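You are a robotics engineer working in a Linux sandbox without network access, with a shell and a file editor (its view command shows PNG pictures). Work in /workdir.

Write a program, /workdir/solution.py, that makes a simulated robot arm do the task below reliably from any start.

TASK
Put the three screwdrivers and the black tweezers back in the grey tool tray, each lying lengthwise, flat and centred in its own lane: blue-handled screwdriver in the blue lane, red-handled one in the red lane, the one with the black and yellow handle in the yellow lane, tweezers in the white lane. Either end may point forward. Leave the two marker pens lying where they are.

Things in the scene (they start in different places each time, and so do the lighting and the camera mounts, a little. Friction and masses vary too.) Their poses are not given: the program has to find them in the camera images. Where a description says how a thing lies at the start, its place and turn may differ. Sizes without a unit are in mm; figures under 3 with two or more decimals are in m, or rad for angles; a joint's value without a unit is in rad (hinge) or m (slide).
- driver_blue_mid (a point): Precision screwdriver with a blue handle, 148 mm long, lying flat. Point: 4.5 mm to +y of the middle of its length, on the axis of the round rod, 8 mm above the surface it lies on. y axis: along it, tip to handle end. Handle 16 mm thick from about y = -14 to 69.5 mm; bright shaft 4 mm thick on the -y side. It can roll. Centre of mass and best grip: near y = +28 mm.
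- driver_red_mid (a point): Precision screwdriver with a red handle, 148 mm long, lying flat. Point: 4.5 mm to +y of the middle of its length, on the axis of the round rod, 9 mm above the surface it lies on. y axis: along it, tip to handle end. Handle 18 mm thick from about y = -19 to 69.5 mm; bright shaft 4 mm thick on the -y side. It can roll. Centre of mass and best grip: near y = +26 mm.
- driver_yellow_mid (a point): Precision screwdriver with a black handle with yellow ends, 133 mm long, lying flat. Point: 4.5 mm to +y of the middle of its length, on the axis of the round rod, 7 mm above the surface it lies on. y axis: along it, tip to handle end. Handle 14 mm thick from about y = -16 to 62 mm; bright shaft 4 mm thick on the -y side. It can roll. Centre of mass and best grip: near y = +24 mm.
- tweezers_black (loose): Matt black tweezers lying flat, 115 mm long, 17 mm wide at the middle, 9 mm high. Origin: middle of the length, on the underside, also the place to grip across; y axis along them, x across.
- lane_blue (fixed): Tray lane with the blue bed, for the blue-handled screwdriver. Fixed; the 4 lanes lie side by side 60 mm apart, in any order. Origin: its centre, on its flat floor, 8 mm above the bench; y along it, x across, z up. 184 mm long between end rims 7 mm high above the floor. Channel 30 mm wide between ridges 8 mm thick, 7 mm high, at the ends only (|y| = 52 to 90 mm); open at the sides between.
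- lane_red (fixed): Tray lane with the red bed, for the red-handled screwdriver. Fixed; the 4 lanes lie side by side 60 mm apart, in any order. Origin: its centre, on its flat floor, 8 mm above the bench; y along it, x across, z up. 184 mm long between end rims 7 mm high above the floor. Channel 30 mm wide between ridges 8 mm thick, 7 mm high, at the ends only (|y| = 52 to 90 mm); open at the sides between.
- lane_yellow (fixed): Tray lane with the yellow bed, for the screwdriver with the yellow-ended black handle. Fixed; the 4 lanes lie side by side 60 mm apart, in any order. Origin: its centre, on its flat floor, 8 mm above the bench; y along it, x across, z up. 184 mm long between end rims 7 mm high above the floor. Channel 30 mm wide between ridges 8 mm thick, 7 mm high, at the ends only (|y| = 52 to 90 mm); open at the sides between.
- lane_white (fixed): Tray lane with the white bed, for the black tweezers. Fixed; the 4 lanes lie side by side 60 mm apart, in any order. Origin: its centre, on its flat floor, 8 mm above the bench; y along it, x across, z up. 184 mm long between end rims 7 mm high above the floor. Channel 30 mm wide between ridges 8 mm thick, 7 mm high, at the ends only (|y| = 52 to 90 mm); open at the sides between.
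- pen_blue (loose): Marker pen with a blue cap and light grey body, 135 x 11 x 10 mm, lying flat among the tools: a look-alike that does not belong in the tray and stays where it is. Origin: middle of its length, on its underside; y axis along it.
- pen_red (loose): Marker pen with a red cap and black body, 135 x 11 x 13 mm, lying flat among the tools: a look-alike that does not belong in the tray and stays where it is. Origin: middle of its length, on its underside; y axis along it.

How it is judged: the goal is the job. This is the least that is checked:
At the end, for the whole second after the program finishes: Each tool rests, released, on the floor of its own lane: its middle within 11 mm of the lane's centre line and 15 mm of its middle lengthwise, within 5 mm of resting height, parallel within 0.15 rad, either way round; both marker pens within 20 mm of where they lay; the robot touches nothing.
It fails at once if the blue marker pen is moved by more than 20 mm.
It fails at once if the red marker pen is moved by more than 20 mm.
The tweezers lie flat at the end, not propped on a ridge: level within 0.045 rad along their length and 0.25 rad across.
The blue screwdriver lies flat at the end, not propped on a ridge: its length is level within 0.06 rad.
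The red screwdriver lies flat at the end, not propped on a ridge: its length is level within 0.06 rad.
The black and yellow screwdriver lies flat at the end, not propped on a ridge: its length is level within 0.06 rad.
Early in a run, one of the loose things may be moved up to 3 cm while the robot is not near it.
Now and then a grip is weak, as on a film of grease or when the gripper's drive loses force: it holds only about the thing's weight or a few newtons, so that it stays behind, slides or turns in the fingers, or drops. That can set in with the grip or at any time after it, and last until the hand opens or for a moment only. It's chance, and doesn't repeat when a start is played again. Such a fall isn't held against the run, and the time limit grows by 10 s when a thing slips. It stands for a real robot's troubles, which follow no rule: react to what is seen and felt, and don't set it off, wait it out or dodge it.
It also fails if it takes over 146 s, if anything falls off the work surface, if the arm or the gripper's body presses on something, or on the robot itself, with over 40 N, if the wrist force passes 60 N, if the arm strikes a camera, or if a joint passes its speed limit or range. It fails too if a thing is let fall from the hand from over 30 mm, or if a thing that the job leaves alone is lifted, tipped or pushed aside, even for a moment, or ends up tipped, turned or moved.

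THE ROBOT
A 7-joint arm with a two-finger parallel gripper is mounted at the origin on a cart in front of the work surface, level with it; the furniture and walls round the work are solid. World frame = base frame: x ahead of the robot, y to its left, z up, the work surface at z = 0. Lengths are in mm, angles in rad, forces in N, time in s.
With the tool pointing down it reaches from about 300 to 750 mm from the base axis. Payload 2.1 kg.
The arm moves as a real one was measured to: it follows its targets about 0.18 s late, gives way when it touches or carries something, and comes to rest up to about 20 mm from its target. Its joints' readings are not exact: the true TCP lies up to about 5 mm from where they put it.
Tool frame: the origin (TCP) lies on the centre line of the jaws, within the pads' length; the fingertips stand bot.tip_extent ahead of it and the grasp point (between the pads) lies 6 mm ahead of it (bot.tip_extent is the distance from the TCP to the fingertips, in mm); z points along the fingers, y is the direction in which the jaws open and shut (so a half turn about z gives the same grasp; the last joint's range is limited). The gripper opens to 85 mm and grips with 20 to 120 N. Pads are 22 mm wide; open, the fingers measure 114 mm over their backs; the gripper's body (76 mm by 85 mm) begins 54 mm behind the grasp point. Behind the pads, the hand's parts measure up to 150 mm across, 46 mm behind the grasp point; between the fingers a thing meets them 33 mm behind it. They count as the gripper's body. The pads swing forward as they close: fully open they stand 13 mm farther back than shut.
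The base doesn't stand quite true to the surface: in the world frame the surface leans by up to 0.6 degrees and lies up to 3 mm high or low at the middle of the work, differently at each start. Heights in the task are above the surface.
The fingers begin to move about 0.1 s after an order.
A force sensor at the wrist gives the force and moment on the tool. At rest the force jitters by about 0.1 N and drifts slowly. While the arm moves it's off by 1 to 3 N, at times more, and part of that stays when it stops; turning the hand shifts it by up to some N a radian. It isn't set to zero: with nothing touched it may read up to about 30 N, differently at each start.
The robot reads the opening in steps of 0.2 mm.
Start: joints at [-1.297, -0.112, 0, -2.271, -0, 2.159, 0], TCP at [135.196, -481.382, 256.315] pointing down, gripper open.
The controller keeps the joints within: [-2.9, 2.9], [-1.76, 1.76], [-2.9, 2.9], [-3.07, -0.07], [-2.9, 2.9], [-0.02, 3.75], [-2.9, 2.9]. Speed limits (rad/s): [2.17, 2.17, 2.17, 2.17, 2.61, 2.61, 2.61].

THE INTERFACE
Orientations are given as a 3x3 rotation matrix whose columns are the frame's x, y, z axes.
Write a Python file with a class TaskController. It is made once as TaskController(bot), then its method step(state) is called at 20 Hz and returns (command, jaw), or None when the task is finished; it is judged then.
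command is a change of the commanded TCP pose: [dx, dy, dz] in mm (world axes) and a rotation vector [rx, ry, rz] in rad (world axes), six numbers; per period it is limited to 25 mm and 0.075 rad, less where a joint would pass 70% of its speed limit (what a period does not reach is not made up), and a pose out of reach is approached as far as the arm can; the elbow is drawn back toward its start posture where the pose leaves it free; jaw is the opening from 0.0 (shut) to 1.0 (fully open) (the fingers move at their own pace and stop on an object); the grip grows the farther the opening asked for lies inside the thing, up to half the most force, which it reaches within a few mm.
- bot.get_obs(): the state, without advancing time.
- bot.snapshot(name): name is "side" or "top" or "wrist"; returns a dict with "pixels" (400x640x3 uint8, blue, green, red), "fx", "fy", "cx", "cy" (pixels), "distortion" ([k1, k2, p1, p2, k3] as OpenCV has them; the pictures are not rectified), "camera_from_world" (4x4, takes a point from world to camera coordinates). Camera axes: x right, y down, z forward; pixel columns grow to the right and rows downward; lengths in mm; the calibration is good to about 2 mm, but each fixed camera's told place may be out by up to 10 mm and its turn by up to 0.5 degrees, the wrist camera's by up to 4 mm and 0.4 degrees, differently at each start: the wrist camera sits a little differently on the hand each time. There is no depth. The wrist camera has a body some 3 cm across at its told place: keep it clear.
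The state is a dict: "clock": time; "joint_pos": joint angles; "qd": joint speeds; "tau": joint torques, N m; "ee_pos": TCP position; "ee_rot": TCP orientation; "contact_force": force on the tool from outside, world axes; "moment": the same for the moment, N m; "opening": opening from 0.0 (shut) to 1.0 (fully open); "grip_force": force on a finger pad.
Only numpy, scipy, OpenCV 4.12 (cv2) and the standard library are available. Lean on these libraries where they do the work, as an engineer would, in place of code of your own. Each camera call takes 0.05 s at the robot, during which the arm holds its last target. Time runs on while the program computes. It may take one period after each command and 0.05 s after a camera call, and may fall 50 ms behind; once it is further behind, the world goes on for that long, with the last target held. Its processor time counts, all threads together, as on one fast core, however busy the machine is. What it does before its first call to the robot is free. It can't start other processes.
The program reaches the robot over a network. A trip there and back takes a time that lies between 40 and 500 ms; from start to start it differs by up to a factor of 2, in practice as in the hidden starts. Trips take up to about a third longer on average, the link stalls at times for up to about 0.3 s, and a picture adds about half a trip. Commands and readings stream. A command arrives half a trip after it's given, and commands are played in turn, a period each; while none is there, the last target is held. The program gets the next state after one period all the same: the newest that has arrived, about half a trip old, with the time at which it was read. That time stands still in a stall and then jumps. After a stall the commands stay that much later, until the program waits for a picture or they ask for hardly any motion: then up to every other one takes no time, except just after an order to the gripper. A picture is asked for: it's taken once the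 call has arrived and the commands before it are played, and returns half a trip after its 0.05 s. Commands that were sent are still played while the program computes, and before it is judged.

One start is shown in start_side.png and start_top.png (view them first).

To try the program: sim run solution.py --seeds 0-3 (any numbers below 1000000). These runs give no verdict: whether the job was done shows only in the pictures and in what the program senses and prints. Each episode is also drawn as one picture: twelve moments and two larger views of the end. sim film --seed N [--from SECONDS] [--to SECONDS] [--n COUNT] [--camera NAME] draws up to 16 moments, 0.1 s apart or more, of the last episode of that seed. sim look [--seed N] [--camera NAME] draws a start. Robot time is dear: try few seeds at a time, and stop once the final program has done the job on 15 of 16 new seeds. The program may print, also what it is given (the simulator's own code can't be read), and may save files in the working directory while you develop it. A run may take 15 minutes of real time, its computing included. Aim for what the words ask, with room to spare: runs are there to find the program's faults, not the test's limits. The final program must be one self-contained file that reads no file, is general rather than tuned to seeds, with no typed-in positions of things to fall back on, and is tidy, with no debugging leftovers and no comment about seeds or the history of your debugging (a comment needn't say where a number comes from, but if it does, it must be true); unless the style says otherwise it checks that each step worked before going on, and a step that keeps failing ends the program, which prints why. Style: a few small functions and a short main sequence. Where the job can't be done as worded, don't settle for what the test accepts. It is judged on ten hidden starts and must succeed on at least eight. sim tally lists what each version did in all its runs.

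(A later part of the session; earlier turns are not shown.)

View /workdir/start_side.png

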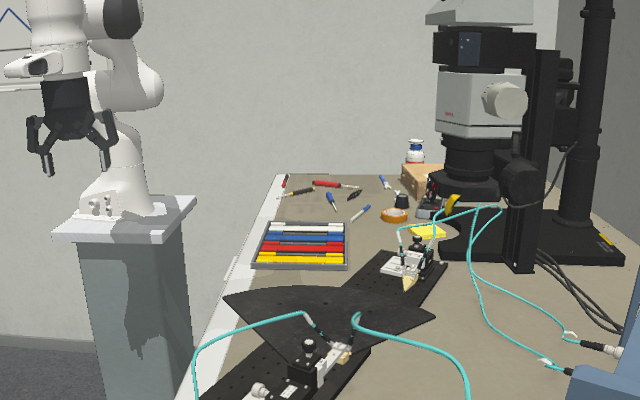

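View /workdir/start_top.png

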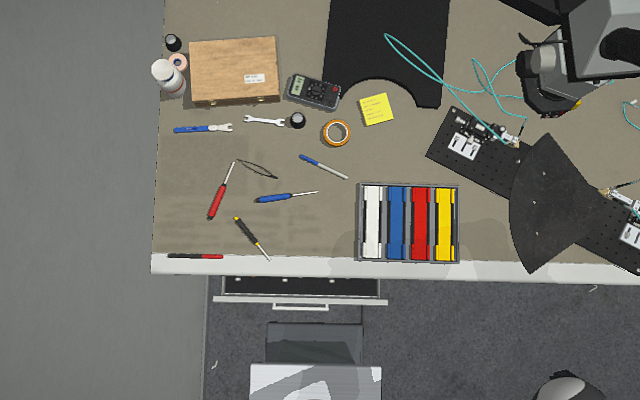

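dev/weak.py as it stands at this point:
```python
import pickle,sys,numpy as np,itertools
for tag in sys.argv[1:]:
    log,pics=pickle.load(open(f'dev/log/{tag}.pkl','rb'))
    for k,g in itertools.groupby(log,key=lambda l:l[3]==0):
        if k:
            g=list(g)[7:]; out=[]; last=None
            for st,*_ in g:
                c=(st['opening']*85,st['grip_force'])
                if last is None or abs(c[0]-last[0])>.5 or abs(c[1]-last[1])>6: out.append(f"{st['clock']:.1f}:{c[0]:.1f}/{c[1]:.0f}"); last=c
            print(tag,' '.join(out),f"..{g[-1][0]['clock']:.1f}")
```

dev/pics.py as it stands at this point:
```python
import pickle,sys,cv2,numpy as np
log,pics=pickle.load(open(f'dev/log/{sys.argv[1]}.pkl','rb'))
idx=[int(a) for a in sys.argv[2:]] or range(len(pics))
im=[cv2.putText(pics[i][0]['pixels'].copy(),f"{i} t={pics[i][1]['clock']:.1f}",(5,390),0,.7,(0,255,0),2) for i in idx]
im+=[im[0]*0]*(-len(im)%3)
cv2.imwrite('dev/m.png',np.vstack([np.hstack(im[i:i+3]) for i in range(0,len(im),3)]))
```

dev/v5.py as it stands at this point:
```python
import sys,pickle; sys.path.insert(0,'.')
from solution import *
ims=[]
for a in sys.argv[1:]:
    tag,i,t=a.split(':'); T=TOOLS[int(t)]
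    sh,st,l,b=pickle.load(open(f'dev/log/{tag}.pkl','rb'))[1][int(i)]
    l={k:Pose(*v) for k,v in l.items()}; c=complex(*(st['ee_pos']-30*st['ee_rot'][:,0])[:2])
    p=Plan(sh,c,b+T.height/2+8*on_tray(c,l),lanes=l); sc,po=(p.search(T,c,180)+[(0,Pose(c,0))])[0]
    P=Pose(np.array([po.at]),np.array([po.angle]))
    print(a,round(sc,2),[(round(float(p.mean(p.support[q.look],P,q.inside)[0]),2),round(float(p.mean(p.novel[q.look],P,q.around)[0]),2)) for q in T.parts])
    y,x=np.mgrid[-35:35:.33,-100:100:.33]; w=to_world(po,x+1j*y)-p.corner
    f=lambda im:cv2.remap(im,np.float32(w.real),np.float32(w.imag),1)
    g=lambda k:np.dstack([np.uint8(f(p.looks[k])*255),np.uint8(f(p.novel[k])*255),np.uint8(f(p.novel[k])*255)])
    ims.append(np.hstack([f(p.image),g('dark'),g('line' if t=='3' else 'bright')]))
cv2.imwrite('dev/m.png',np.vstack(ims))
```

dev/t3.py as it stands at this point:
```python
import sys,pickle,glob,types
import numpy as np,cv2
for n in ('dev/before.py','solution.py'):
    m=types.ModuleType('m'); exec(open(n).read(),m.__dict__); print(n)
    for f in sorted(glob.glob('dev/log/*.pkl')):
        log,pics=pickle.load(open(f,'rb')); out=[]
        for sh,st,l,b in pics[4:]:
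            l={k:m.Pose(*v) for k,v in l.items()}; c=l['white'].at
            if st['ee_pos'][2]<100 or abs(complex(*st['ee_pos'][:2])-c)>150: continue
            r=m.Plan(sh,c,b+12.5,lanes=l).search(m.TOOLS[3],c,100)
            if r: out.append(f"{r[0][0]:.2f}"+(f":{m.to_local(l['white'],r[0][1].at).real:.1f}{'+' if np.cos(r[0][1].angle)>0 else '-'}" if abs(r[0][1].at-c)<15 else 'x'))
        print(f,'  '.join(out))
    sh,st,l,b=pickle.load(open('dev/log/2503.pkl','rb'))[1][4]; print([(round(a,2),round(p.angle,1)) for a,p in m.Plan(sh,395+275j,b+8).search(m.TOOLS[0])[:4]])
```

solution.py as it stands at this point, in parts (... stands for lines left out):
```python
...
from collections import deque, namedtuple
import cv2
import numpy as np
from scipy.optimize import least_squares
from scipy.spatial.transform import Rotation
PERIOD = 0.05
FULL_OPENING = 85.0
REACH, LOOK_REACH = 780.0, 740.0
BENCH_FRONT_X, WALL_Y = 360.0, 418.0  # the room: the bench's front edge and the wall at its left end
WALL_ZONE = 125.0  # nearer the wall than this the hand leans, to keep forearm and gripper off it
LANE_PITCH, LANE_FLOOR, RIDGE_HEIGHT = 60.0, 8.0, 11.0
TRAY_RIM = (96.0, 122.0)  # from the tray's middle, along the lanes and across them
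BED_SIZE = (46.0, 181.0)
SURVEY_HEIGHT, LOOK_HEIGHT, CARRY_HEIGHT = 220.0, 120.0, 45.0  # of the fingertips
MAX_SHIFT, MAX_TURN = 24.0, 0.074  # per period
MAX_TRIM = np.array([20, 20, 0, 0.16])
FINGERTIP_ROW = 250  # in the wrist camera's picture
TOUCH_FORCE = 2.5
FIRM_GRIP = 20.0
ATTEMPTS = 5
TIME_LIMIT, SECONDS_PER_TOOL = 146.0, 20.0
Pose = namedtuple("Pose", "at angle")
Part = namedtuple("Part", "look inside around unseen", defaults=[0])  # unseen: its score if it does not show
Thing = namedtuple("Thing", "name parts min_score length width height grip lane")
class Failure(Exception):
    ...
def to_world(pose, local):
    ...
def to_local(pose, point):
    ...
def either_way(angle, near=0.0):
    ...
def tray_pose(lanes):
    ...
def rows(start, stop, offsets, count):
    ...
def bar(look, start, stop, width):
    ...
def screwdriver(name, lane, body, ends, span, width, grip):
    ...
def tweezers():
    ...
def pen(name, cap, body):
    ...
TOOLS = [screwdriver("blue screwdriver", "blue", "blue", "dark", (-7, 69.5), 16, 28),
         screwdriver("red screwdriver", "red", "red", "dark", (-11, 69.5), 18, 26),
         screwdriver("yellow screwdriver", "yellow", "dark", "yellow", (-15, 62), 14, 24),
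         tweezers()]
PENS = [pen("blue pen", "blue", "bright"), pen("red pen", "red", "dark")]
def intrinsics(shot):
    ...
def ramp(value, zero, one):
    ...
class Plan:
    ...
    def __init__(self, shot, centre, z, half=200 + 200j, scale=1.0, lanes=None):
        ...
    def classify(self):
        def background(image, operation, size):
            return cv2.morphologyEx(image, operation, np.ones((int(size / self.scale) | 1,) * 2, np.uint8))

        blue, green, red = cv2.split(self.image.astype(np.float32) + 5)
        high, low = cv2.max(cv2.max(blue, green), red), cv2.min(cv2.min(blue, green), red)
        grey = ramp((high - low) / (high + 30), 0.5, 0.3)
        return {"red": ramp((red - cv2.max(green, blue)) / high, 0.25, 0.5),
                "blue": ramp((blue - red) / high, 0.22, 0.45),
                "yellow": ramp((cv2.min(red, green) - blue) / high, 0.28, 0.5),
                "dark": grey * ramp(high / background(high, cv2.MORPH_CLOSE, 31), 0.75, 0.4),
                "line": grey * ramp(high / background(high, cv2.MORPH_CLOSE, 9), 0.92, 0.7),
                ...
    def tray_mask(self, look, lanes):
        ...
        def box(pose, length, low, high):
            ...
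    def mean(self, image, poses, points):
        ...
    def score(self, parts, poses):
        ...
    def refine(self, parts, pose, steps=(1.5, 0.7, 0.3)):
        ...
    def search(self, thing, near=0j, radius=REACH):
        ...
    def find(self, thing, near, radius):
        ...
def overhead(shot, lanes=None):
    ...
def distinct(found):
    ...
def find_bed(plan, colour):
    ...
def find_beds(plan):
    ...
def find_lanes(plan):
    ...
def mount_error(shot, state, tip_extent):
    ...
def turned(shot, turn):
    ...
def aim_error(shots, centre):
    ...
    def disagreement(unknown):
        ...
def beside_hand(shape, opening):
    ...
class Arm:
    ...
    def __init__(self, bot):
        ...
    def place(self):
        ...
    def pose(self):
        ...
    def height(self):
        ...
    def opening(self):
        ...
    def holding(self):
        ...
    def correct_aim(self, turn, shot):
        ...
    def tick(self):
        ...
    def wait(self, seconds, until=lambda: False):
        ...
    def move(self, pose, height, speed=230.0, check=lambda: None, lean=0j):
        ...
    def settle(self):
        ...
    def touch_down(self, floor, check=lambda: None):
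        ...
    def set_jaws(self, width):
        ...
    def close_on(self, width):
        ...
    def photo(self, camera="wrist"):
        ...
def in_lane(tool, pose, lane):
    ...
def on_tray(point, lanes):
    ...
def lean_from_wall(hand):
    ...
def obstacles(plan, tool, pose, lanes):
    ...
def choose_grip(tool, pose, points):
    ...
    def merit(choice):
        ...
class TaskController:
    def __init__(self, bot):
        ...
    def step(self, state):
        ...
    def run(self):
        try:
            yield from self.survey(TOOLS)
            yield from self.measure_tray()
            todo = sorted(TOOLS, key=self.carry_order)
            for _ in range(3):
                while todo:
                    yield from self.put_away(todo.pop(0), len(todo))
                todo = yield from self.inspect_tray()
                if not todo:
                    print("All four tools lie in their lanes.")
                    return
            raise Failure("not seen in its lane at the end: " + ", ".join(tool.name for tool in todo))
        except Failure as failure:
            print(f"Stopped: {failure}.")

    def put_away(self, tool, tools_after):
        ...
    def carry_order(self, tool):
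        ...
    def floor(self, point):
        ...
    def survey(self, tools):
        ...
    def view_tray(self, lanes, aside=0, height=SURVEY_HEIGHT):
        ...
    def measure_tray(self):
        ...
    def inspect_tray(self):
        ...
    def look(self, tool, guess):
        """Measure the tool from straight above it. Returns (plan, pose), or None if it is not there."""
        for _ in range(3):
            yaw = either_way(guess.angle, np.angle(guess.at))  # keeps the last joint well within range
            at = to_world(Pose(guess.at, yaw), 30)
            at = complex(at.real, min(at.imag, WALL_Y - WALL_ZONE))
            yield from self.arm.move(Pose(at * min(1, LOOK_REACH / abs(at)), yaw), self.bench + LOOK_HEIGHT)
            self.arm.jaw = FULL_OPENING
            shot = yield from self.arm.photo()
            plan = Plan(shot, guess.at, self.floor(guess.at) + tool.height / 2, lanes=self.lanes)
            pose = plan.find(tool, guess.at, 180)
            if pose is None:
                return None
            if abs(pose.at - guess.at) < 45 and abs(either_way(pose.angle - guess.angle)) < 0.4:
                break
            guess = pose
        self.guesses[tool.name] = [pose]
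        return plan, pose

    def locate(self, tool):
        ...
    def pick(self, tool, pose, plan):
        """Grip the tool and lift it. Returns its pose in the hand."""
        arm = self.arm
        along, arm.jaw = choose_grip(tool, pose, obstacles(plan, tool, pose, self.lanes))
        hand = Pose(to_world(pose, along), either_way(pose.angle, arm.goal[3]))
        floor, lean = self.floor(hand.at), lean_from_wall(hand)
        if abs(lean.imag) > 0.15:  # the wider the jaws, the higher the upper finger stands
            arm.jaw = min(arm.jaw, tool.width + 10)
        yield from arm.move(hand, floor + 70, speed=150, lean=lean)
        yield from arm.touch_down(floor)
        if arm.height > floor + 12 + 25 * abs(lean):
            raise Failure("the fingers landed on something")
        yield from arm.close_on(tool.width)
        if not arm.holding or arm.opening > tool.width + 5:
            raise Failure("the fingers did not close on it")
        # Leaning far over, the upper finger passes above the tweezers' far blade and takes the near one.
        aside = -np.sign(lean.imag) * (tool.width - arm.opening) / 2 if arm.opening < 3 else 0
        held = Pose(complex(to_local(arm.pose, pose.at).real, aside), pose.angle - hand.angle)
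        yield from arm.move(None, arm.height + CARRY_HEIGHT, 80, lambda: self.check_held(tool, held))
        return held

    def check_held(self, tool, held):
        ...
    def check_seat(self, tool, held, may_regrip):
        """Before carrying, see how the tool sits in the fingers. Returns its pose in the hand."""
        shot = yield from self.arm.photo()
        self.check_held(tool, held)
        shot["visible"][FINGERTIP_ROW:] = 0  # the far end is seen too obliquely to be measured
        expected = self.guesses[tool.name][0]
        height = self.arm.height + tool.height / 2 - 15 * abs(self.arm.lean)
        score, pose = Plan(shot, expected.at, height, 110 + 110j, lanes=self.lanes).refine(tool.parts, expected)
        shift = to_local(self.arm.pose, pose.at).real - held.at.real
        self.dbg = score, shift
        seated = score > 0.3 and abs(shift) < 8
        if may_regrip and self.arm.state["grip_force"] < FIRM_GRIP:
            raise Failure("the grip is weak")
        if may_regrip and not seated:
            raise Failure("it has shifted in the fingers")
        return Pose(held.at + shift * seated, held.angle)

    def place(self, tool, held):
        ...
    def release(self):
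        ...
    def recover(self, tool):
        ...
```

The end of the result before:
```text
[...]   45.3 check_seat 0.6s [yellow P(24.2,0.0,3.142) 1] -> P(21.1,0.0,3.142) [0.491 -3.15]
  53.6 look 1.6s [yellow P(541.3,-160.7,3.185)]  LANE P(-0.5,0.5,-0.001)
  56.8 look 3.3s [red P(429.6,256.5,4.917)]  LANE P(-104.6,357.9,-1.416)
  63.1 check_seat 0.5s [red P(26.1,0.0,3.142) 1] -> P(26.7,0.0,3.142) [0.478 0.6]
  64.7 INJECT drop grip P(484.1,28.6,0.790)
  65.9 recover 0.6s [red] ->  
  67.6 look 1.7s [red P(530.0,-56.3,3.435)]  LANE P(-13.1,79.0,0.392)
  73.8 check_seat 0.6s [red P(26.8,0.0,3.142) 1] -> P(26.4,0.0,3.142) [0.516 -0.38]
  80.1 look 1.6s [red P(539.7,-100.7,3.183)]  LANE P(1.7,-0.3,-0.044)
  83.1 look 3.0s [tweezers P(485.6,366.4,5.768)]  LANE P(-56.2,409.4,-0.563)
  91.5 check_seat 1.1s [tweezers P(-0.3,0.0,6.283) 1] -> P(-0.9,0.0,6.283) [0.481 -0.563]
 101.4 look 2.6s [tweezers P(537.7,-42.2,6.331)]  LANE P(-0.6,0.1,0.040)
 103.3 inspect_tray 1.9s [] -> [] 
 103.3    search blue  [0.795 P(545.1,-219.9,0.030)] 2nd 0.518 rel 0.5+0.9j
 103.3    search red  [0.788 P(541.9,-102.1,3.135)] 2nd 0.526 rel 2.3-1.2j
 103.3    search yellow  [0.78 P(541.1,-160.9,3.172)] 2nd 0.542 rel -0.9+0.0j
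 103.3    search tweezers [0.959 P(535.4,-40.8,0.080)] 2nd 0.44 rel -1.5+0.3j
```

```bash
cd /workdir; sed -n '/73.4 INJ/,/100.2 check/p' dev/log/2248.txt | cut -c1-130; python3 dev/weak.py 2248 | head -2; n=$(sed -n '/73.4 INJ/,/100.2 check/p' dev/log/2248.txt | grep -o '#[0-9]*' | tr -d '#' | tr '\n' ' '); python3 dev/pics.py 2248 $n 7 8
```

View /workdir/dev/m.png

```text
  73.4 INJECT drop grip P(579.8,-12.8,0.013)
  74.7 recover 0.7s [tweezers] ->  
  76.3 photo 0.9s [] ->  #17
  76.3    search tweezers [0.858 P(551.2,-64.0,0.063)] 2nd 0.583 rel 62.3+60.8j
  78.0 photo 0.8s [] ->  #18
  78.0    search tweezers [0.581 P(501.9,-208.6,6.107)] 2nd 0.499 rel 12.0-83.4j
  78.0 look 3.3s [tweezers P(516.9,-102.8,-0.002)] ->  
  82.0 photo 0.8s [] ->  #19
  82.0    search tweezers [0.413 P(456.6,323.6,1.959)] 2nd 0.403 rel -29.7+449.1j
  87.6 photo 1.2s [] ->  #20
  87.6    search tweezers [0.371 P(447.3,383.8,4.778)] 2nd 0.365 rel -38.6+509.3j
  87.6 look 5.6s [tweezers P(456.6,323.6,1.959)] ->  
  91.6 photo 1.2s [] ->  #21
  91.6    search tweezers [0.582 P(596.1,-429.0,4.112)] 2nd 0.57 rel 104.7-304.5j
  91.6 look 4.1s [tweezers P(502.8,-276.2,3.098)] ->  
  93.5 photo 0.5s [] ->  #22
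  93.5    search tweezers [0.819 P(550.1,-63.8,0.058)] 2nd 0.549 rel 61.2+61.0j
  93.5 look 1.9s [tweezers P(542.9,-80.5,0.213)] -> [ P(550.1,-63.8,0.058)] LANE P(61.2,61.0,0.052)
  93.5 grip tweezers [-28 25]
  98.2 touch_down 3.4s [8.37] ->  err -2.5+0.2j h 7.5 yaw -0.002 tilt [-6.89 12.76] trim [ 6.45 -1.71  0.   -0.01] open 25.0 F 3
  98.8 close_on 0.5s [17] ->  err -0.8-1.0j h 8.6 yaw -0.003 tilt [-3.53 11.64] trim [ 6.45 -1.71  0.   -0.01] open 11.6 F 58
  99.6 pick 6.1s [tweezers P(550.1,-63.8,0.058) ] -> P(28.8,0.0,0.000) 
 100.2 photo 0.6s [] ->  #23
 100.2 check_seat 0.6s [tweezers P(28.8,0.0,0.000) 0] -> P(26.6,0.0,0.000) [0.31 -2.18]
2248 14.4:13.1/13 14.5:11.4/58 15.1:11.6/50 15.1:13.6/7 15.4:7.7/0 15.5:0.7/0 15.5:0.0/0 ..16.9
2248 23.3:11.4/58 26.6:15.6/0 26.6:16.4/0 26.8:11.6/0 26.8:4.5/0 26.9:0.2/0 ..27.5
```

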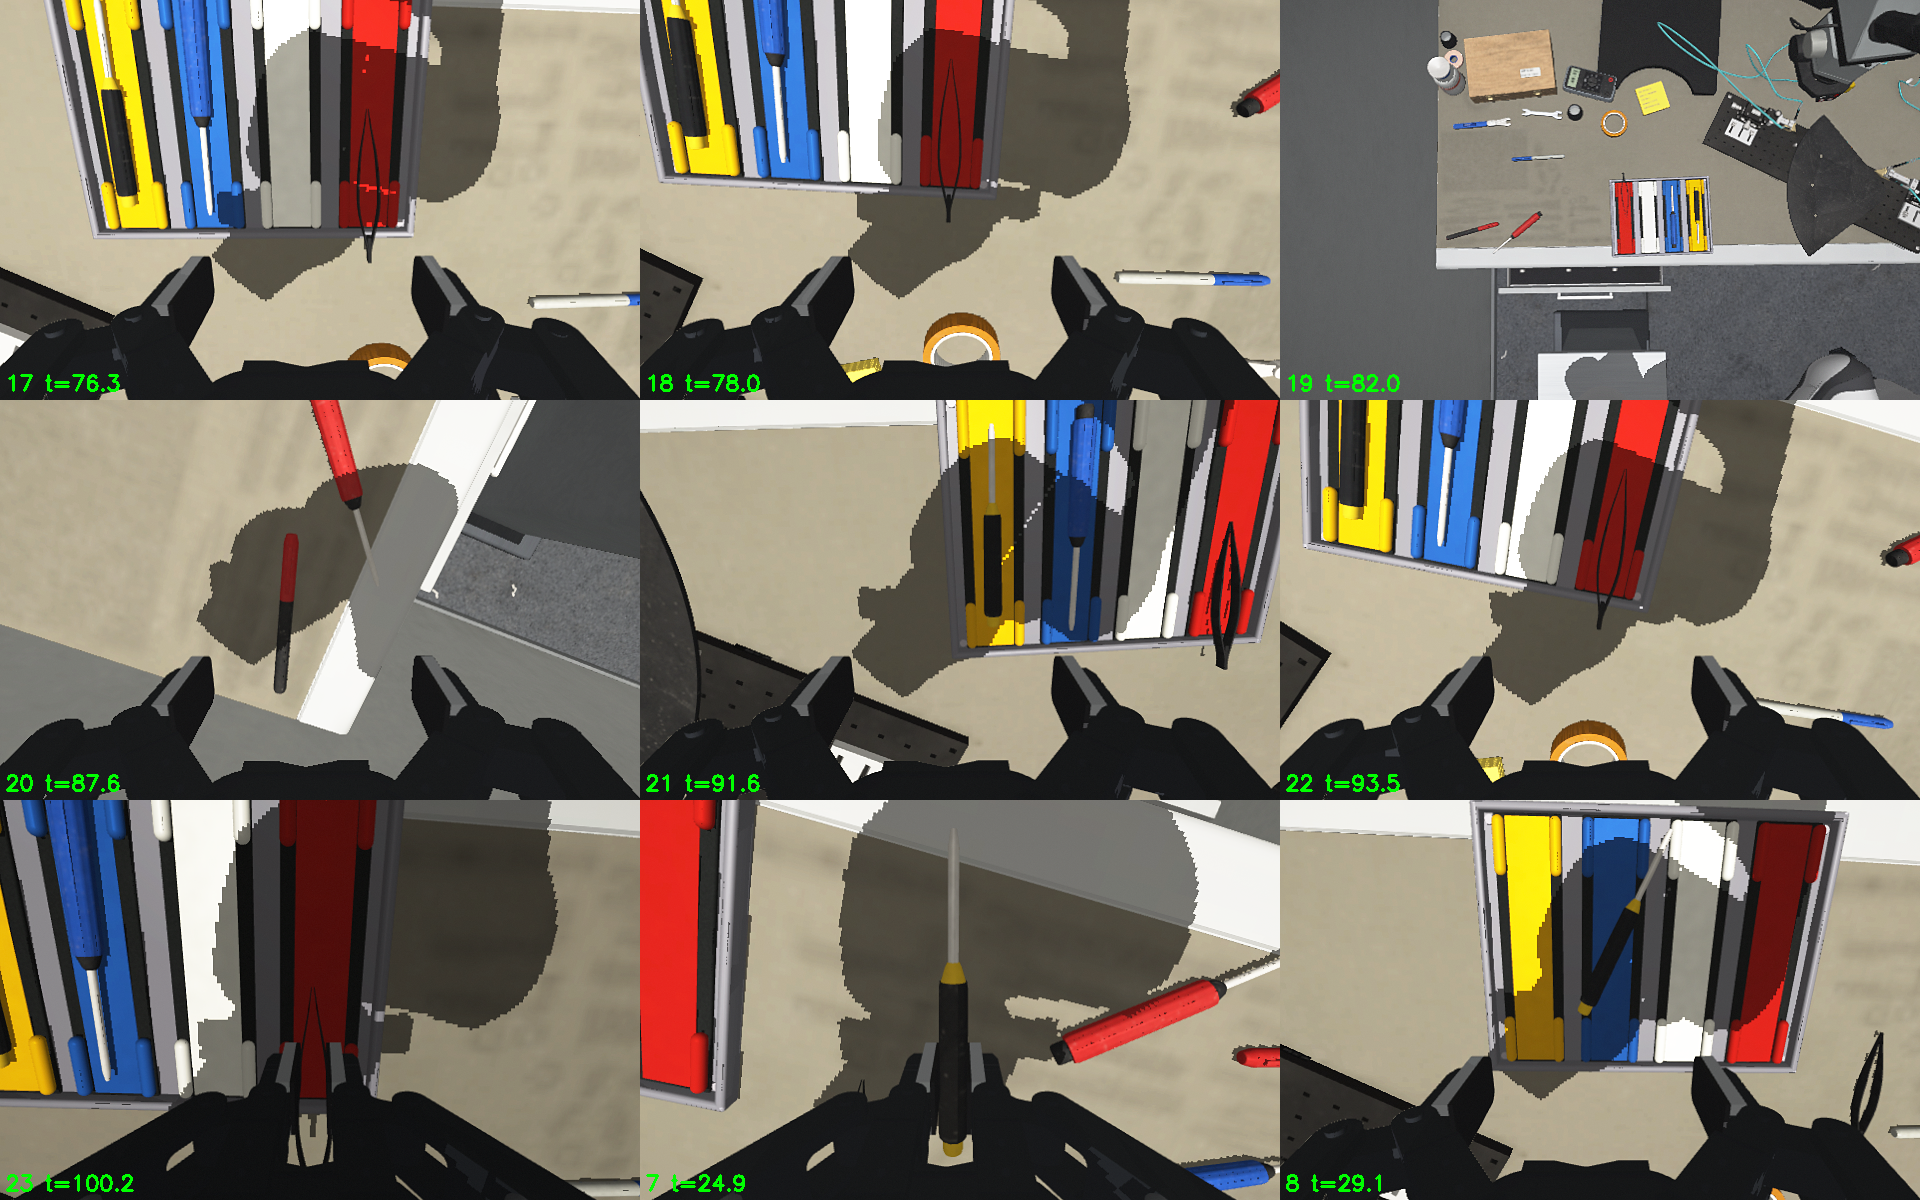

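```bash
cd /workdir; python3 - <<'E'
s=open('solution.py').read()
def rep(a,b):
    global s
    assert a in s,a
    s=s.replace(a,b)
rep('"line": grey * ramp(','"line": ramp(')
rep('''        for _ in range(3):
            yaw = either_way''','''        seen = None
        for _ in range(2):
            yaw = either_way''')
rep('''                return None
            if abs(pose.at - guess.at) < 45 and abs(either_way(pose.angle - guess.angle)) < 0.4:
                break
            guess = pose
        self.guesses[tool.name] = [pose]
        return plan, pose
''','''                break
            seen, self.guesses[tool.name] = (plan, pose), [pose]
            if abs(pose.at - guess.at) < 45 and abs(either_way(pose.angle - guess.angle)) < 0.5:
                break
            guess = pose
        return seen
''')
rep("        self.dbg = score, shift\n","")
rep("either_way(pose.angle, arm.goal[3]))","either_way(pose.angle, 0.8 * np.angle(pose.at) + 0.2 * arm.goal[3]))")
open('solution.py','w').write(s)
E
sed -i "s/('dev\/before.py','solution.py')/('solution.py',)/;s/c,100)/c,180)/" dev/t3.py; python3 dev/t3.py; python3 dev/v5.py 2248:18:3 2248:21:3;  OPENBLAS_NUM_THREADS=1 python3 dev/t1.py | grep -o "T [0-9./]*" | tr '\n' ' '; cat solution.py
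```

```text
solution.py
dev/log/0417.pkl 0.54x  0.48x  0.58x  0.84:-0.5-  0.99:-1.1-
dev/log/0655.pkl 0.90:0.7+  0.99:-0.0+  0.99:-0.0+  0.97:-1.2+  0.99:-0.9+
dev/log/1138.pkl 0.52x  0.56x  0.93:2.9-  0.99:4.2-  0.96:4.2-
dev/log/1278.pkl 0.46x  0.57x  0.61x  0.63x  0.93:1.1-  0.98:2.1-
dev/log/1350.pkl 0.47x  0.54x  0.88:-0.1+  0.99:-0.3+  0.94:0.4+
dev/log/1469.pkl 0.55x  0.92:1.2+  0.98:-0.1+  1.00:-1.1+  0.94:0.2+
dev/log/1598.pkl 0.46x  0.47x  0.86:-9.6-  0.86:4.1-  0.96:4.8-  0.88:4.4-
dev/log/2248.pkl 0.47x  0.46x  0.47x  0.51x  0.91x  0.89x  0.89x  0.95:-1.2+  1.00:-2.2+  0.92:-1.3+
dev/log/2277.pkl 0.53x  0.58x  0.86:-3.3-  0.97:0.3-  0.90:-1.1-
dev/log/2503.pkl 0.51x  0.54x  0.86:-1.1+  0.95:-2.8+  0.89:-1.6+
dev/log/2615.pkl 0.53x  0.61x  0.91:-1.6+  0.96:-3.1+
dev/log/2898.pkl 0.65x  0.58x  0.56x  0.88:0.2-  0.95:0.0-
dev/log/3040.pkl 0.61x  0.53x  0.96:0.6+  0.99:-1.6+  0.97:0.0+
dev/log/3240.pkl 0.59x  0.63x  0.81:-0.1-  0.89:-2.1-  0.99:-1.9-  0.93:-1.9-
dev/log/3375.pkl 0.59x  0.76x  0.60x  0.91:3.3-  1.00:4.1-
dev/log/9132.pkl 0.61x  0.45x  0.50x  0.50x  0.67x  0.60x  0.92:0.0+  0.96:-1.5+
dev/log/9534.pkl 0.85:-9.6-  0.88:-5.1-  0.96:-4.1-  0.96:-3.6-  0.97:-4.0-
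[(np.float64(0.65), np.float64(4.8)), (np.float64(0.57), np.float64(1.6)), (np.float64(0.34), np.float64(1.4)), (np.float64(0.26), np.float64(5.8))]
2248:18:3 0.87 [(0.89, 0.03), (0.87, 0.03), (0.85, 0.02)]
2248:21:3 0.58 [(0.28, 0.0), (0.72, 0.0), (0.99, 0.06)]
T 0.95/0.49 T 0.87/0.49 T 0.87/0.52 T 0.71/0.47 T 0.96/0.49 T 0.88/0.52 T 0.88/0.46 T 0.92/0.52 T 0.87/0.55 T 0.92/0.54 T 0.78/0.45 T 0.75/0.55 T 0.94/0.43 T 0.81/0.43 T 0.90/0.44 T 0.90/0.47 T 0.86/0.53 T 0.80/0.47 T 0.95/0.45 T 0.91/0.54 T 0.87/0.51 T 0.90/0.47 T 0.70/0.56 T 0.62/0.51 T 0.94/0.58 T 0.77/0.48 T 0.82/0.44 T 0.93/0.53 T 0.90/0.51 T 0.84/0.45 T 0.80/0.47 T 0.93/0.57 """Put three screwdrivers and the tweezers into their lanes of the tool tray.

The top camera says roughly where things are, the wrist camera measures them, and heights
are found by touch. Points on the bench are complex numbers x + iy, in mm. In a thing's own
frame the real axis runs along it (tip to handle end) and the imaginary axis across it.
"""
from collections import deque, namedtuple

import cv2
import numpy as np
from scipy.optimize import least_squares
from scipy.spatial.transform import Rotation

PERIOD = 0.05
FULL_OPENING = 85.0
REACH, LOOK_REACH = 780.0, 740.0
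BENCH_FRONT_X, WALL_Y = 360.0, 418.0  # the room: the bench's front edge and the wall at its left end
WALL_ZONE = 125.0  # nearer the wall than this the hand leans, to keep forearm and gripper off it
LANE_PITCH, LANE_FLOOR, RIDGE_HEIGHT = 60.0, 8.0, 11.0
TRAY_RIM = (96.0, 122.0)  # from the tray's middle, along the lanes and across them
BED_SIZE = (46.0, 181.0)
SURVEY_HEIGHT, LOOK_HEIGHT, CARRY_HEIGHT = 220.0, 120.0, 45.0  # of the fingertips
MAX_SHIFT, MAX_TURN = 24.0, 0.074  # per period
MAX_TRIM = np.array([20, 20, 0, 0.16])
FINGERTIP_ROW = 250  # in the wrist camera's picture
TOUCH_FORCE = 2.5
FIRM_GRIP = 20.0
ATTEMPTS = 5
TIME_LIMIT, SECONDS_PER_TOOL = 146.0, 20.0

Pose = namedtuple("Pose", "at angle")
Part = namedtuple("Part", "look inside around unseen", defaults=[0])  # unseen: its score if it does not show
Thing = namedtuple("Thing", "name parts min_score length width height grip lane")


class Failure(Exception):
    """A step did not work."""


# ------------------------------------------------------------------ geometry and models

def to_world(pose, local):
    return pose.at + np.exp(1j * pose.angle) * local


def to_local(pose, point):
    return (point - pose.at) * np.exp(-1j * pose.angle)


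def either_way(angle, near=0.0):
    """The direction of the same line that is closest to `near`."""
    return near + (angle - near + np.pi / 2) % np.pi - np.pi / 2


def tray_pose(lanes):
    return Pose(np.mean([lane.at for lane in lanes.values()]), lanes["red"].angle)


def rows(start, stop, offsets, count):
    """Points in lengthwise rows, at the given offsets on both sides of the axis."""
    across = np.unique(np.r_[offsets, np.negative(offsets)])
    return (np.linspace(start, stop, count)[:, None] + 1j * across).ravel()


def bar(look, start, stop, width):
    """A rod-shaped part: points that have this look, and points round it that have not."""
    half, count = width / 2, int(np.clip((stop - start) / 8, 3, 10))
    return Part(look, rows(start + 1.5, stop - 1.5, [0, half - 1.5], count),
                np.r_[rows(start, stop, [half + 2.5], count), rows(start - 2, stop + 2, [0, half / 2], 2)],
                0.3 if look == "bright" else 0)  # a bright part does not show on white


def screwdriver(name, lane, body, ends, span, width, grip):
    """A handle of look `body` over `span`, with a conical collar and a cap of look `ends`."""
    start, stop = span
    cap = bar(ends, stop, stop + 9, 0.7 * width)
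    cone = start - np.array([1.5, 3.5, 5.5, 1.5 + 3.5j, 3.5 + 2j])
    by_cone = start - np.array([8.5, 8.5 + 3j, 6.5 + 5j, 4 + 7j, -2, -2 + 3j])
    parts = [bar(body, start, stop, width),
             Part(ends, np.r_[cone, cone.conj(), cap.inside], np.r_[by_cone, by_cone.conj(), cap.around]),
             bar("bright", -stop - 9, start - 7, 4)]
    return Thing(name, parts, 0.5, 2 * (stop + 9), width, width, grip, lane)


def tweezers():
    """Two thin bowed blades with nothing between or beside them, joined at one end."""
    along = np.linspace(-54, 56, 16)
    blade = along + 1j * np.interp(along, [-57, -40, -20, 0, 10, 20, 35, 42], [0.5, 4, 7, 8, 7.8, 6, 2.5, 1])
    around = np.r_[blade + 6j, blade[::2] + 12j, rows(-25, 18, [0], 6), -61, 61]
    parts = [Part("line", blade, around), Part("line", blade.conj(), around.conj()),
             Part("dark", rows(39, 56, [0], 10), np.r_[rows(59, 67, [0], 5), rows(20, 28, [0], 3)], 0.5)]
    return Thing("tweezers", parts, 0.67, 115, 17, 9, 0, "white")


def pen(name, cap, body):
    barrel = bar(body, -67, 16, 11)._replace(inside=rows(-65, 14, [3.5], 10))
    return Thing(name, [bar(cap, 16, 67, 11), barrel], 0.55, 135, 11, 11, 42, None)


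TOOLS = [screwdriver("blue screwdriver", "blue", "blue", "dark", (-7, 69.5), 16, 28),
         screwdriver("red screwdriver", "red", "red", "dark", (-11, 69.5), 18, 26),
         screwdriver("yellow screwdriver", "yellow", "dark", "yellow", (-15, 62), 14, 24),
         tweezers()]
PENS = [pen("blue pen", "blue", "bright"), pen("red pen", "red", "dark")]


# ------------------------------------------------------------------------------ vision

def intrinsics(shot):
    return np.array([[shot["fx"], 0, shot["cx"]], [0, shot["fy"], shot["cy"]], [0, 0, 1]])


def ramp(value, zero, one):
    return np.clip((value - zero) / (one - zero), 0, 1)


class Plan:
    """A picture redrawn from straight above, on the plane at height z, and sorted into looks."""

    def __init__(self, shot, centre, z, half=200 + 200j, scale=1.0, lanes=None):
        self.corner, self.scale = centre - half, scale
        plane = np.array([[scale, 0, self.corner.real], [0, scale, self.corner.imag], [0, 0, z], [0, 0, 1]])
        maps = cv2.initUndistortRectifyMap(
            intrinsics(shot), shot["distortion"], np.linalg.inv(shot["camera_from_world"][:3] @ plane),
            np.eye(3), (int(2 * half.real / scale), int(2 * half.imag / scale)), cv2.CV_32FC1)
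        self.image = cv2.remap(shot["pixels"], *maps, cv2.INTER_LINEAR, borderMode=cv2.BORDER_REPLICATE)
        visible = cv2.remap(shot["visible"], *maps, cv2.INTER_NEAREST).astype(np.float32)
        self.looks = {look: strength * visible for look, strength in self.classify().items()}
        # What is hidden, or is explained by the empty tray, is only weak evidence for a thing.
        self.novel, self.support = {}, {}
        for look, strength in self.looks.items():
            self.novel[look] = strength * (1 - self.tray_mask(look, lanes or {}))
            weight = {"dark": 0.25, "bright": 0.25, "line": 0.45}.get(look, 0.6)
            self.support[look] = self.novel[look] + weight * (strength - self.novel[look]) + 0.2 * (1 - visible)

    def classify(self):
        def background(image, operation, size):
            return cv2.morphologyEx(image, operation, np.ones((int(size / self.scale) | 1,) * 2, np.uint8))

        blue, green, red = cv2.split(self.image.astype(np.float32) + 5)
        high, low = cv2.max(cv2.max(blue, green), red), cv2.min(cv2.min(blue, green), red)
        grey = ramp((high - low) / (high + 30), 0.5, 0.3)
        return {"red": ramp((red - cv2.max(green, blue)) / high, 0.25, 0.5),
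                "blue": ramp((blue - red) / high, 0.22, 0.45),
                "yellow": ramp((cv2.min(red, green) - blue) / high, 0.28, 0.5),
                "dark": grey * ramp(high / background(high, cv2.MORPH_CLOSE, 31), 0.75, 0.4),
                "line": ramp(high / background(high, cv2.MORPH_CLOSE, 9), 0.92, 0.7),
                "bright": grey * ramp(low / background(low, cv2.MORPH_OPEN, 15), 1.1, 1.4)}

    def tray_mask(self, look, lanes):
        """Where the empty tray itself has this look."""
        def box(pose, length, low, high):
            corners = to_world(pose, np.array([-1, 1, 1, -1]) * length + 1j * np.array([low, low, high, high]))
            corners = (corners - self.corner) / self.scale
            return np.c_[corners.real, corners.imag].round().astype(np.int32)

        mask = np.zeros(self.image.shape[:2], np.float32)
        for colour, lane in lanes.items():
            bands = {colour: (94, 0, 26), "dark": (55, 13, 25), "line": (100, 13, 25), "bright": (100, 21, 40)}
            if look in bands:
                length, inner, outer = bands[look]
                for side in (-1, 1):
                    cv2.fillConvexPoly(mask, box(lane, length, side * inner, side * outer), 1)
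        if lanes and look in ("dark", "line"):
            rim = box(tray_pose(lanes), TRAY_RIM[0], -TRAY_RIM[1], TRAY_RIM[1])
            cv2.polylines(mask, [rim], True, 1, round(12 / self.scale))
        return mask

    def mean(self, image, poses, points):
        """The mean of `image` over local `points`, for each of an array of poses."""
        at, turn = (poses.at - self.corner) / self.scale, np.exp(1j * poses.angle) / self.scale
        local = np.float32([points.real, points.imag, np.ones(len(points))])
        u, v = np.float32([turn.real, -turn.imag, at.real]).T, np.float32([turn.imag, turn.real, at.imag]).T
        return np.concatenate([cv2.remap(image, u[i:i + 4000] @ local, v[i:i + 4000] @ local,
                                         cv2.INTER_LINEAR).mean(axis=1) for i in range(0, len(at), 4000)])

    def score(self, parts, poses):
        """How well the parts show at each pose, from 0 to 1."""
        total, alive = np.ones(len(poses.at)), np.arange(len(poses.at))
        for part in parts:
            if len(alive):
                some = Pose(poses.at[alive], poses.angle[alive])
                contrast = (self.mean(self.support[part.look], some, part.inside)
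                            - self.mean(self.novel[part.look], some, part.around))
                contrast = part.unseen + (1 - part.unseen) * contrast
                total[alive] *= np.where(contrast > 0.12, contrast, 0)
                alive = alive[contrast > 0.12]
        return total ** (1 / len(parts))

    def refine(self, parts, pose, steps=(1.5, 0.7, 0.3)):
        along, across, turn = np.mgrid[-4:5, -2:3, -3:4].reshape(3, -1)
        for step in steps:
            poses = Pose(to_world(pose, step * (along + 1j * across)), pose.angle + step * turn / 70)
            scores = self.score(parts, poses)
            best = scores >= 0.995 * scores.max()
            pose = Pose(poses.at[best].mean(), poses.angle[best].mean())
        return scores.max(), pose

    def search(self, thing, near=0j, radius=REACH):
        """The likeliest (score, pose) pairs of a thing within reach, best first."""
        seen = self.looks[thing.parts[0].look]
        if thing.parts[0].look == "line":  # hollow where it is gripped
            seen = cv2.dilate(seen, np.ones((int(thing.width / self.scale),) * 2, np.uint8))
        stride = round(3 / self.scale)
        v, u = np.nonzero(seen[::stride, ::stride] > 0.5)
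        grips = self.corner + self.scale * stride * (u + 1j * v)
        grips = grips[(abs(grips - near) < radius) & (abs(grips) < REACH) & (grips.real > BENCH_FRONT_X)]
        grips, angles = (grid.ravel() for grid in np.meshgrid(grips, np.radians(np.arange(0, 360, 4))))
        poses = Pose(grips - thing.grip * np.exp(1j * angles), angles)
        scores, found = self.score(thing.parts, poses), []
        while len(found) < 8 and scores.any():
            best = scores.argmax()
            found.append(self.refine(thing.parts, Pose(poses.at[best], angles[best])))
            scores[(abs(grips - grips[best]) < 15) & (np.cos(angles - angles[best]) > 0.95)] = 0
        return sorted(found, key=lambda pair: -pair[0])

    def find(self, thing, near, radius):
        """The thing's pose, or None if it is not seen well enough."""
        return next((pose for score, pose in self.search(thing, near, radius) if score > thing.min_score), None)


def overhead(shot, lanes=None):
    """The top camera's picture of all the bench that is within reach."""
    low, high = complex(BENCH_FRONT_X - 60, -REACH), complex(REACH + 60, WALL_Y + 40)
    return Plan(shot, (low + high) / 2, LANE_FLOOR, (high - low) / 2, 2.0, lanes)


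def distinct(found):
    """The poses of the best few finds that lie at different places."""
    poses = []
    for _, pose in found:
        if all(abs(pose.at - other.at) > 70 for other in poses):
            poses.append(pose)
    return poses[:3]


def find_bed(plan, colour):
    """The patch of this colour that is most nearly a bed's size. Glare pales it, so several levels are tried."""
    look = cv2.morphologyEx(plan.looks[colour], cv2.MORPH_CLOSE, np.ones((3, 3), np.uint8))
    boxes = [cv2.minAreaRect(outline) for level in (0.6, 0.3, 0.05) for outline in
             cv2.findContours(np.uint8(look > level), cv2.RETR_EXTERNAL, cv2.CHAIN_APPROX_SIMPLE)[0]]
    misfits = [np.linalg.norm(plan.scale * np.sort(size) - BED_SIZE) for _, size, _ in boxes]
    if min(misfits, default=np.inf) > 18:
        raise Failure(f"the {colour} lane is not to be seen")
    centre, size, degrees = boxes[np.argmin(misfits)]
    angle = np.radians(degrees + 90 * (size[0] < size[1]))
    return Pose(plan.corner + plan.scale * complex(*centre), either_way(angle))


def find_beds(plan):
    return {colour: find_bed(plan, colour) for colour in ("red", "blue", "yellow")}


def find_lanes(plan):
    """The four lanes' poses: three by their colour, the white one by the black edges of its bed."""
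    beds = find_beds(plan)
    slots = {colour: round(to_local(beds["red"], bed.at).imag / LANE_PITCH) for colour, bed in beds.items()}
    taken = list(slots.values())
    step, origin = np.polyfit(taken, [bed.at for bed in beds.values()], 1)
    angle = np.mean([either_way(bed.angle, beds["red"].angle) for bed in beds.values()])
< truncated lines 282-432 >
...e(20):
            before = np.r_[self.place, self.opening]
            yield from self.wait(0.12)
            if np.all(abs(np.r_[self.place, self.opening] - before) < [0.5, 0.5, 0.5, 0.003, 1]):
                return

    def touch_down(self, floor, check=lambda: None):
        """Sink, keeping on the goal's vertical, until something pushes back near height `floor`."""
        forces = deque([self.state["contact_force"][2]], maxlen=25)
        started, pushes = self.state["clock"], 0
        while pushes < 3:
            error = self.goal - self.place
            if self.height < floor - 15 or self.state["clock"] > started + 8:
                raise Failure("the hand did not get down to the surface")
            if self.state["clock"] > started + 0.4:
                nudge = 0.075 * np.clip(error, -MAX_TRIM / 4, MAX_TRIM / 4)
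                self.trim = np.clip(self.trim + nudge, -MAX_TRIM, MAX_TRIM)
            off_line = abs(to_local(self.pose, complex(*self.goal[:2])).imag) > 2.5 or abs(error[3]) > 0.04
            if self.height > floor + 45:
                self.goal[2] -= 35 * PERIOD
            elif not (off_line and floor + 20 < self.height < floor + 35):
                self.goal[2] -= 18 * PERIOD
            yield from self.tick()
            check()
            forces.append(self.state["contact_force"][2])
            pushes = pushes + 1 if forces[-1] - np.median(forces) > TOUCH_FORCE or error[2] < -40 else 0
        self.goal[2] = self.height

    def set_jaws(self, width):
        """Move the fingers and wait until they have stopped."""
        self.jaw, before = width, self.opening
        yield from self.wait(1.5, lambda: abs(self.opening - before) > 1)
        while abs(self.opening - before) > 0.5:
            before = self.opening
            yield from self.wait(0.12)

    def close_on(self, width):
        """Shut the fingers from a touch. Leaning sideways, the hand sinks as the lower finger comes in."""
        rest, sink = self.goal[2], abs(self.lean.imag) * (self.jaw - width) / 2
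        if sink > 0.8:
            self.goal[2] = rest - sink - 4
            for self.jaw in np.linspace(self.jaw, width, 20):
                yield from self.tick()
        self.goal[2] = rest - sink + 1.5  # takes the load off the fingertips
        yield from self.set_jaws(0)

    def photo(self, camera="wrist"):
        yield from self.settle()
        shot = self.bot.snapshot(camera)
        self.state = self.bot.get_obs()
        shot["visible"] = np.ones(shot["pixels"].shape[:2], np.uint8)
        if camera == "wrist":
            shot["camera_from_world"][:3, 3] += self.mount
            shot["tips"] = shot["camera_from_world"][:3] @ np.r_[self.place[:3], 1]
            shot["camera_from_world"] = turned(shot, self.aim)
            shot["visible"] = beside_hand(shot["pixels"].shape, self.opening)
        return shot


# -------------------------------------------------------------------------------- task

def in_lane(tool, pose, lane):
    """Whether the tool is centred, and so well within the channel that it cannot be up on a ridge."""
    middle, ends = to_local(lane, pose.at), to_local(lane, to_world(pose, tool.length * np.array([-0.5, 0.5])))
    return abs(middle.real) < 8 and abs(middle.imag) < 6 and abs(ends.imag).max() < 8 and np.ptp(ends.imag) < 10


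def on_tray(point, lanes):
    off = to_local(tray_pose(lanes), point)
    return abs(off.real) < TRAY_RIM[0] and abs(off.imag) < TRAY_RIM[1]


def lean_from_wall(hand):
    """Away from the wall, and somewhat forward so that the forearm does not swing round toward it."""
    gap, gaps = WALL_Y - hand.at.imag, [35, 45, 55, 75, 100, WALL_ZONE]
    forward = np.interp(gap, gaps, [0.25, 0.22, 0.18, 0.05, 0, 0])
    away = np.interp(gap, gaps, [0.42, 0.35, 0.29, 0.18, 0.08, 0])
    return complex(forward, -away) * np.exp(-1j * hand.angle)


def obstacles(plan, tool, pose, lanes):
    """Points along the tray's ridges and rims and along the things that lie near the tool."""
    end, side = TRAY_RIM
    points = [to_world(lane, np.r_[rows(56, 86, [19], 7), rows(-86, -56, [19], 7)]) for lane in lanes.values()]
    points.append(to_world(tray_pose(lanes), np.r_[rows(-end, end, [side], 40), 1j * rows(-side, side, [end], 50)]))
    for other in PENS + TOOLS:
        for score, place in plan.search(other, pose.at, 160) if other is not tool else []:
            body = to_world(place, other.grip)
            off = to_local(pose, body)
            is_tool = abs(off.real) < tool.length / 2 and abs(off.imag) < 6
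            is_lane = other.lane is None and on_tray(body, lanes)
            if score > other.min_score and not is_tool and not is_lane:
                points.append(to_world(place, rows(-other.length / 2, other.length / 2, [0], 30)))
                break
    return np.concatenate(points)


def choose_grip(tool, pose, points):
    """Where along the tool to grip and how wide to open, so that the fingers miss the points."""
    local = to_local(pose, points)

    def merit(choice):
        along, width = choice
        gap = np.maximum(abs(local.real - along) - 11, abs(local.imag) - width / 2 - 9)
        return min(gap.min(), 10) - 0.2 * abs(along - tool.grip) + 0.3 * width

    return max(((tool.grip + shift, tool.width + spare) for shift in range(-32, 33, 4) for spare in (16, 12, 8)),
               key=merit)


class TaskController:
    def __init__(self, bot):
        cv2.setNumThreads(1)
        self.arm = Arm(bot)
        self.lanes, self.top_lanes = {}, {}  # colour: pose, by the wrist camera and by the top camera
        self.guesses = {}  # tool name: poses at which to look for it, likeliest first
        self.bench = 0.0  # the bench's height under the tray
        self.script = self.run()

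    def step(self, state):
        self.arm.state = state
        return next(self.script, None)

    def run(self):
        try:
            yield from self.survey(TOOLS)
            yield from self.measure_tray()
            todo = sorted(TOOLS, key=self.carry_order)
            for _ in range(3):
                while todo:
                    yield from self.put_away(todo.pop(0), len(todo))
                todo = yield from self.inspect_tray()
                if not todo:
                    print("All four tools lie in their lanes.")
                    return
            raise Failure("not seen in its lane at the end: " + ", ".join(tool.name for tool in todo))
        except Failure as failure:
            print(f"Stopped: {failure}.")

    def put_away(self, tool, tools_after):
        plan, pose = yield from self.locate(tool)
        attempt = 0
        while not in_lane(tool, pose, self.lanes[tool.lane]):
            attempt += 1
            if attempt > ATTEMPTS:
                raise Failure(f"the {tool.name} could not be put away in {ATTEMPTS} tries")
            try:
                held = yield from self.pick(tool, pose, plan)
                time_left = TIME_LIMIT - self.arm.state["clock"] - SECONDS_PER_TOOL * tools_after
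                held = yield from self.check_seat(tool, held, attempt <= 2 and time_left > 2 * SECONDS_PER_TOOL)
                yield from self.place(tool, held)
            except Failure as failure:
                print(f"{tool.name}: {failure}.")
                yield from self.recover(tool)
            plan, pose = yield from self.locate(tool)

    def carry_order(self, tool):
        """Farthest lane first, so that no tool is carried over another in the tray."""
        heap = np.mean([poses[0].at for poses in self.guesses.values() if poses])
        return -abs(self.lanes[tool.lane].at - heap)

    def floor(self, point):
        return self.bench + LANE_FLOOR * on_tray(point, self.lanes)

    def survey(self, tools):
        """With the arm out of the way, find the tray and the tools roughly."""
        shot = yield from self.arm.photo("top")
        self.top_lanes = self.top_lanes or find_lanes(overhead(shot))
        plan = overhead(shot, self.top_lanes)
        self.guesses.update({tool.name: distinct(plan.search(tool)) for tool in tools})

    def view_tray(self, lanes, aside=0, height=SURVEY_HEIGHT):
        tray = tray_pose(lanes)
        self.arm.jaw = FULL_OPENING
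        yield from self.arm.move(Pose(to_world(tray, 42 + 1j * aside), tray.angle), height)
        return (yield from self.arm.photo())

    def measure_tray(self):
        """Three views of the tray give the lanes, the bench's height and the error in the hand's aim."""
        shots, lanes, centre = [], self.top_lanes, tray_pose(self.top_lanes).at
        for aside, height in ((-60, SURVEY_HEIGHT + 120), (-80, SURVEY_HEIGHT), (80, SURVEY_HEIGHT)):
            shots.append((yield from self.view_tray(lanes, aside, height)))
            lanes = find_lanes(Plan(shots[-1], centre, RIDGE_HEIGHT))
        turn, self.bench = aim_error(shots, centre)
        self.arm.correct_aim(turn, shots[-1])
        shots[-1]["camera_from_world"] = turned(shots[-1], turn)
        self.lanes = find_lanes(Plan(shots[-1], centre, self.bench + RIDGE_HEIGHT))

    def inspect_tray(self):
        """The tools that are not seen lying properly in their lanes."""
        shot, wrong = (yield from self.view_tray(self.lanes)), []
        for tool in TOOLS:
            lane = self.lanes[tool.lane]
            plan = Plan(shot, lane.at, self.floor(lane.at) + tool.height / 2, lanes=self.lanes)
            pose = plan.find(tool, lane.at, 50)
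            if pose is None or not in_lane(tool, pose, lane):
                wrong.append(tool)
        return wrong

    def look(self, tool, guess):
        """Measure the tool from straight above it. Returns (plan, pose), or None if it is not there."""
        seen = None
        for _ in range(2):
            yaw = either_way(guess.angle, np.angle(guess.at))  # keeps the last joint well within range
            at = to_world(Pose(guess.at, yaw), 30)
            at = complex(at.real, min(at.imag, WALL_Y - WALL_ZONE))
            yield from self.arm.move(Pose(at * min(1, LOOK_REACH / abs(at)), yaw), self.bench + LOOK_HEIGHT)
            self.arm.jaw = FULL_OPENING
            shot = yield from self.arm.photo()
            plan = Plan(shot, guess.at, self.floor(guess.at) + tool.height / 2, lanes=self.lanes)
            pose = plan.find(tool, guess.at, 180)
            if pose is None:
                break
            seen, self.guesses[tool.name] = (plan, pose), [pose]
            if abs(pose.at - guess.at) < 45 and abs(either_way(pose.angle - guess.angle)) < 0.5:
                break
            guess = pose
        return seen

    def locate(self, tool):
        """Look where the tool should be; failing that, clear the view and ask the top camera."""
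        for again in (False, True):
            if again:
                yield from self.arm.move(self.arm.home, SURVEY_HEIGHT)
                yield from self.survey([tool])
            for guess in self.guesses[tool.name]:
                seen = yield from self.look(tool, guess)
                if seen:
                    return seen
        raise Failure(f"the {tool.name} cannot be found")

    def pick(self, tool, pose, plan):
        """Grip the tool and lift it. Returns its pose in the hand."""
        arm = self.arm
        along, arm.jaw = choose_grip(tool, pose, obstacles(plan, tool, pose, self.lanes))
        hand = Pose(to_world(pose, along), either_way(pose.angle, 0.8 * np.angle(pose.at) + 0.2 * arm.goal[3]))
        floor, lean = self.floor(hand.at), lean_from_wall(hand)
        if abs(lean.imag) > 0.15:  # the wider the jaws, the higher the upper finger stands
            arm.jaw = min(arm.jaw, tool.width + 10)
        yield from arm.move(hand, floor + 70, speed=150, lean=lean)
        yield from arm.touch_down(floor)
        if arm.height > floor + 12 + 25 * abs(lean):
            raise Failure("the fingers landed on something")
        yield from arm.close_on(tool.width)
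        if not arm.holding or arm.opening > tool.width + 5:
            raise Failure("the fingers did not close on it")
        # Leaning far over, the upper finger passes above the tweezers' far blade and takes the near one.
        aside = -np.sign(lean.imag) * (tool.width - arm.opening) / 2 if arm.opening < 3 else 0
        held = Pose(complex(to_local(arm.pose, pose.at).real, aside), pose.angle - hand.angle)
        yield from arm.move(None, arm.height + CARRY_HEIGHT, 80, lambda: self.check_held(tool, held))
        return held

    def check_held(self, tool, held):
        """Make sure the tool is still between the fingers, and keep track of where it would fall."""
        if not self.arm.holding:
            raise Failure("it slipped out of the fingers")
        hand = self.arm.pose
        self.guesses[tool.name] = [Pose(to_world(hand, held.at), hand.angle + held.angle)]

    def check_seat(self, tool, held, may_regrip):
        """Before carrying, see how the tool sits in the fingers. Returns its pose in the hand."""
        shot = yield from self.arm.photo()
        self.check_held(tool, held)
        shot["visible"][FINGERTIP_ROW:] = 0  # the far end is seen too obliquely to be measured
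        expected = self.guesses[tool.name][0]
        height = self.arm.height + tool.height / 2 - 15 * abs(self.arm.lean)
        score, pose = Plan(shot, expected.at, height, 110 + 110j, lanes=self.lanes).refine(tool.parts, expected)
        shift = to_local(self.arm.pose, pose.at).real - held.at.real
        seated = score > 0.3 and abs(shift) < 8
        if may_regrip and self.arm.state["grip_force"] < FIRM_GRIP:
            raise Failure("the grip is weak")
        if may_regrip and not seated:
            raise Failure("it has shifted in the fingers")
        return Pose(held.at + shift * seated, held.angle)

    def place(self, tool, held):
        """Carry the tool over its lane, set it down and let go."""
        arm, lane = self.arm, self.lanes[tool.lane]
        hand = Pose(to_world(lane, -held.at), lane.angle)
        yield from arm.move(hand, self.bench + CARRY_HEIGHT + 5, 180, lambda: self.check_held(tool, held),
                            lean=complex(arm.lean.real))  # the lean along the tool keeps it level
        yield from arm.wait(0.3)
        yield from arm.touch_down(self.floor(lane.at), lambda: self.check_held(tool, held))
        yield from self.release()

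    def release(self):
        yield from self.arm.set_jaws(self.arm.opening + (14 if self.arm.opening > 3 else 5))
        yield from self.arm.move(None, self.bench + CARRY_HEIGHT, 100)

    def recover(self, tool):
        """Get the hand empty and clear of the bench."""
        arm = self.arm
        yield from arm.wait(0.3)
        if arm.holding:
            yield from arm.touch_down(self.floor(arm.pose.at))
            yield from self.release()
        yield from arm.move(None, self.bench + CARRY_HEIGHT + 10, 100)
        arm.jaw = tool.width + 16
```

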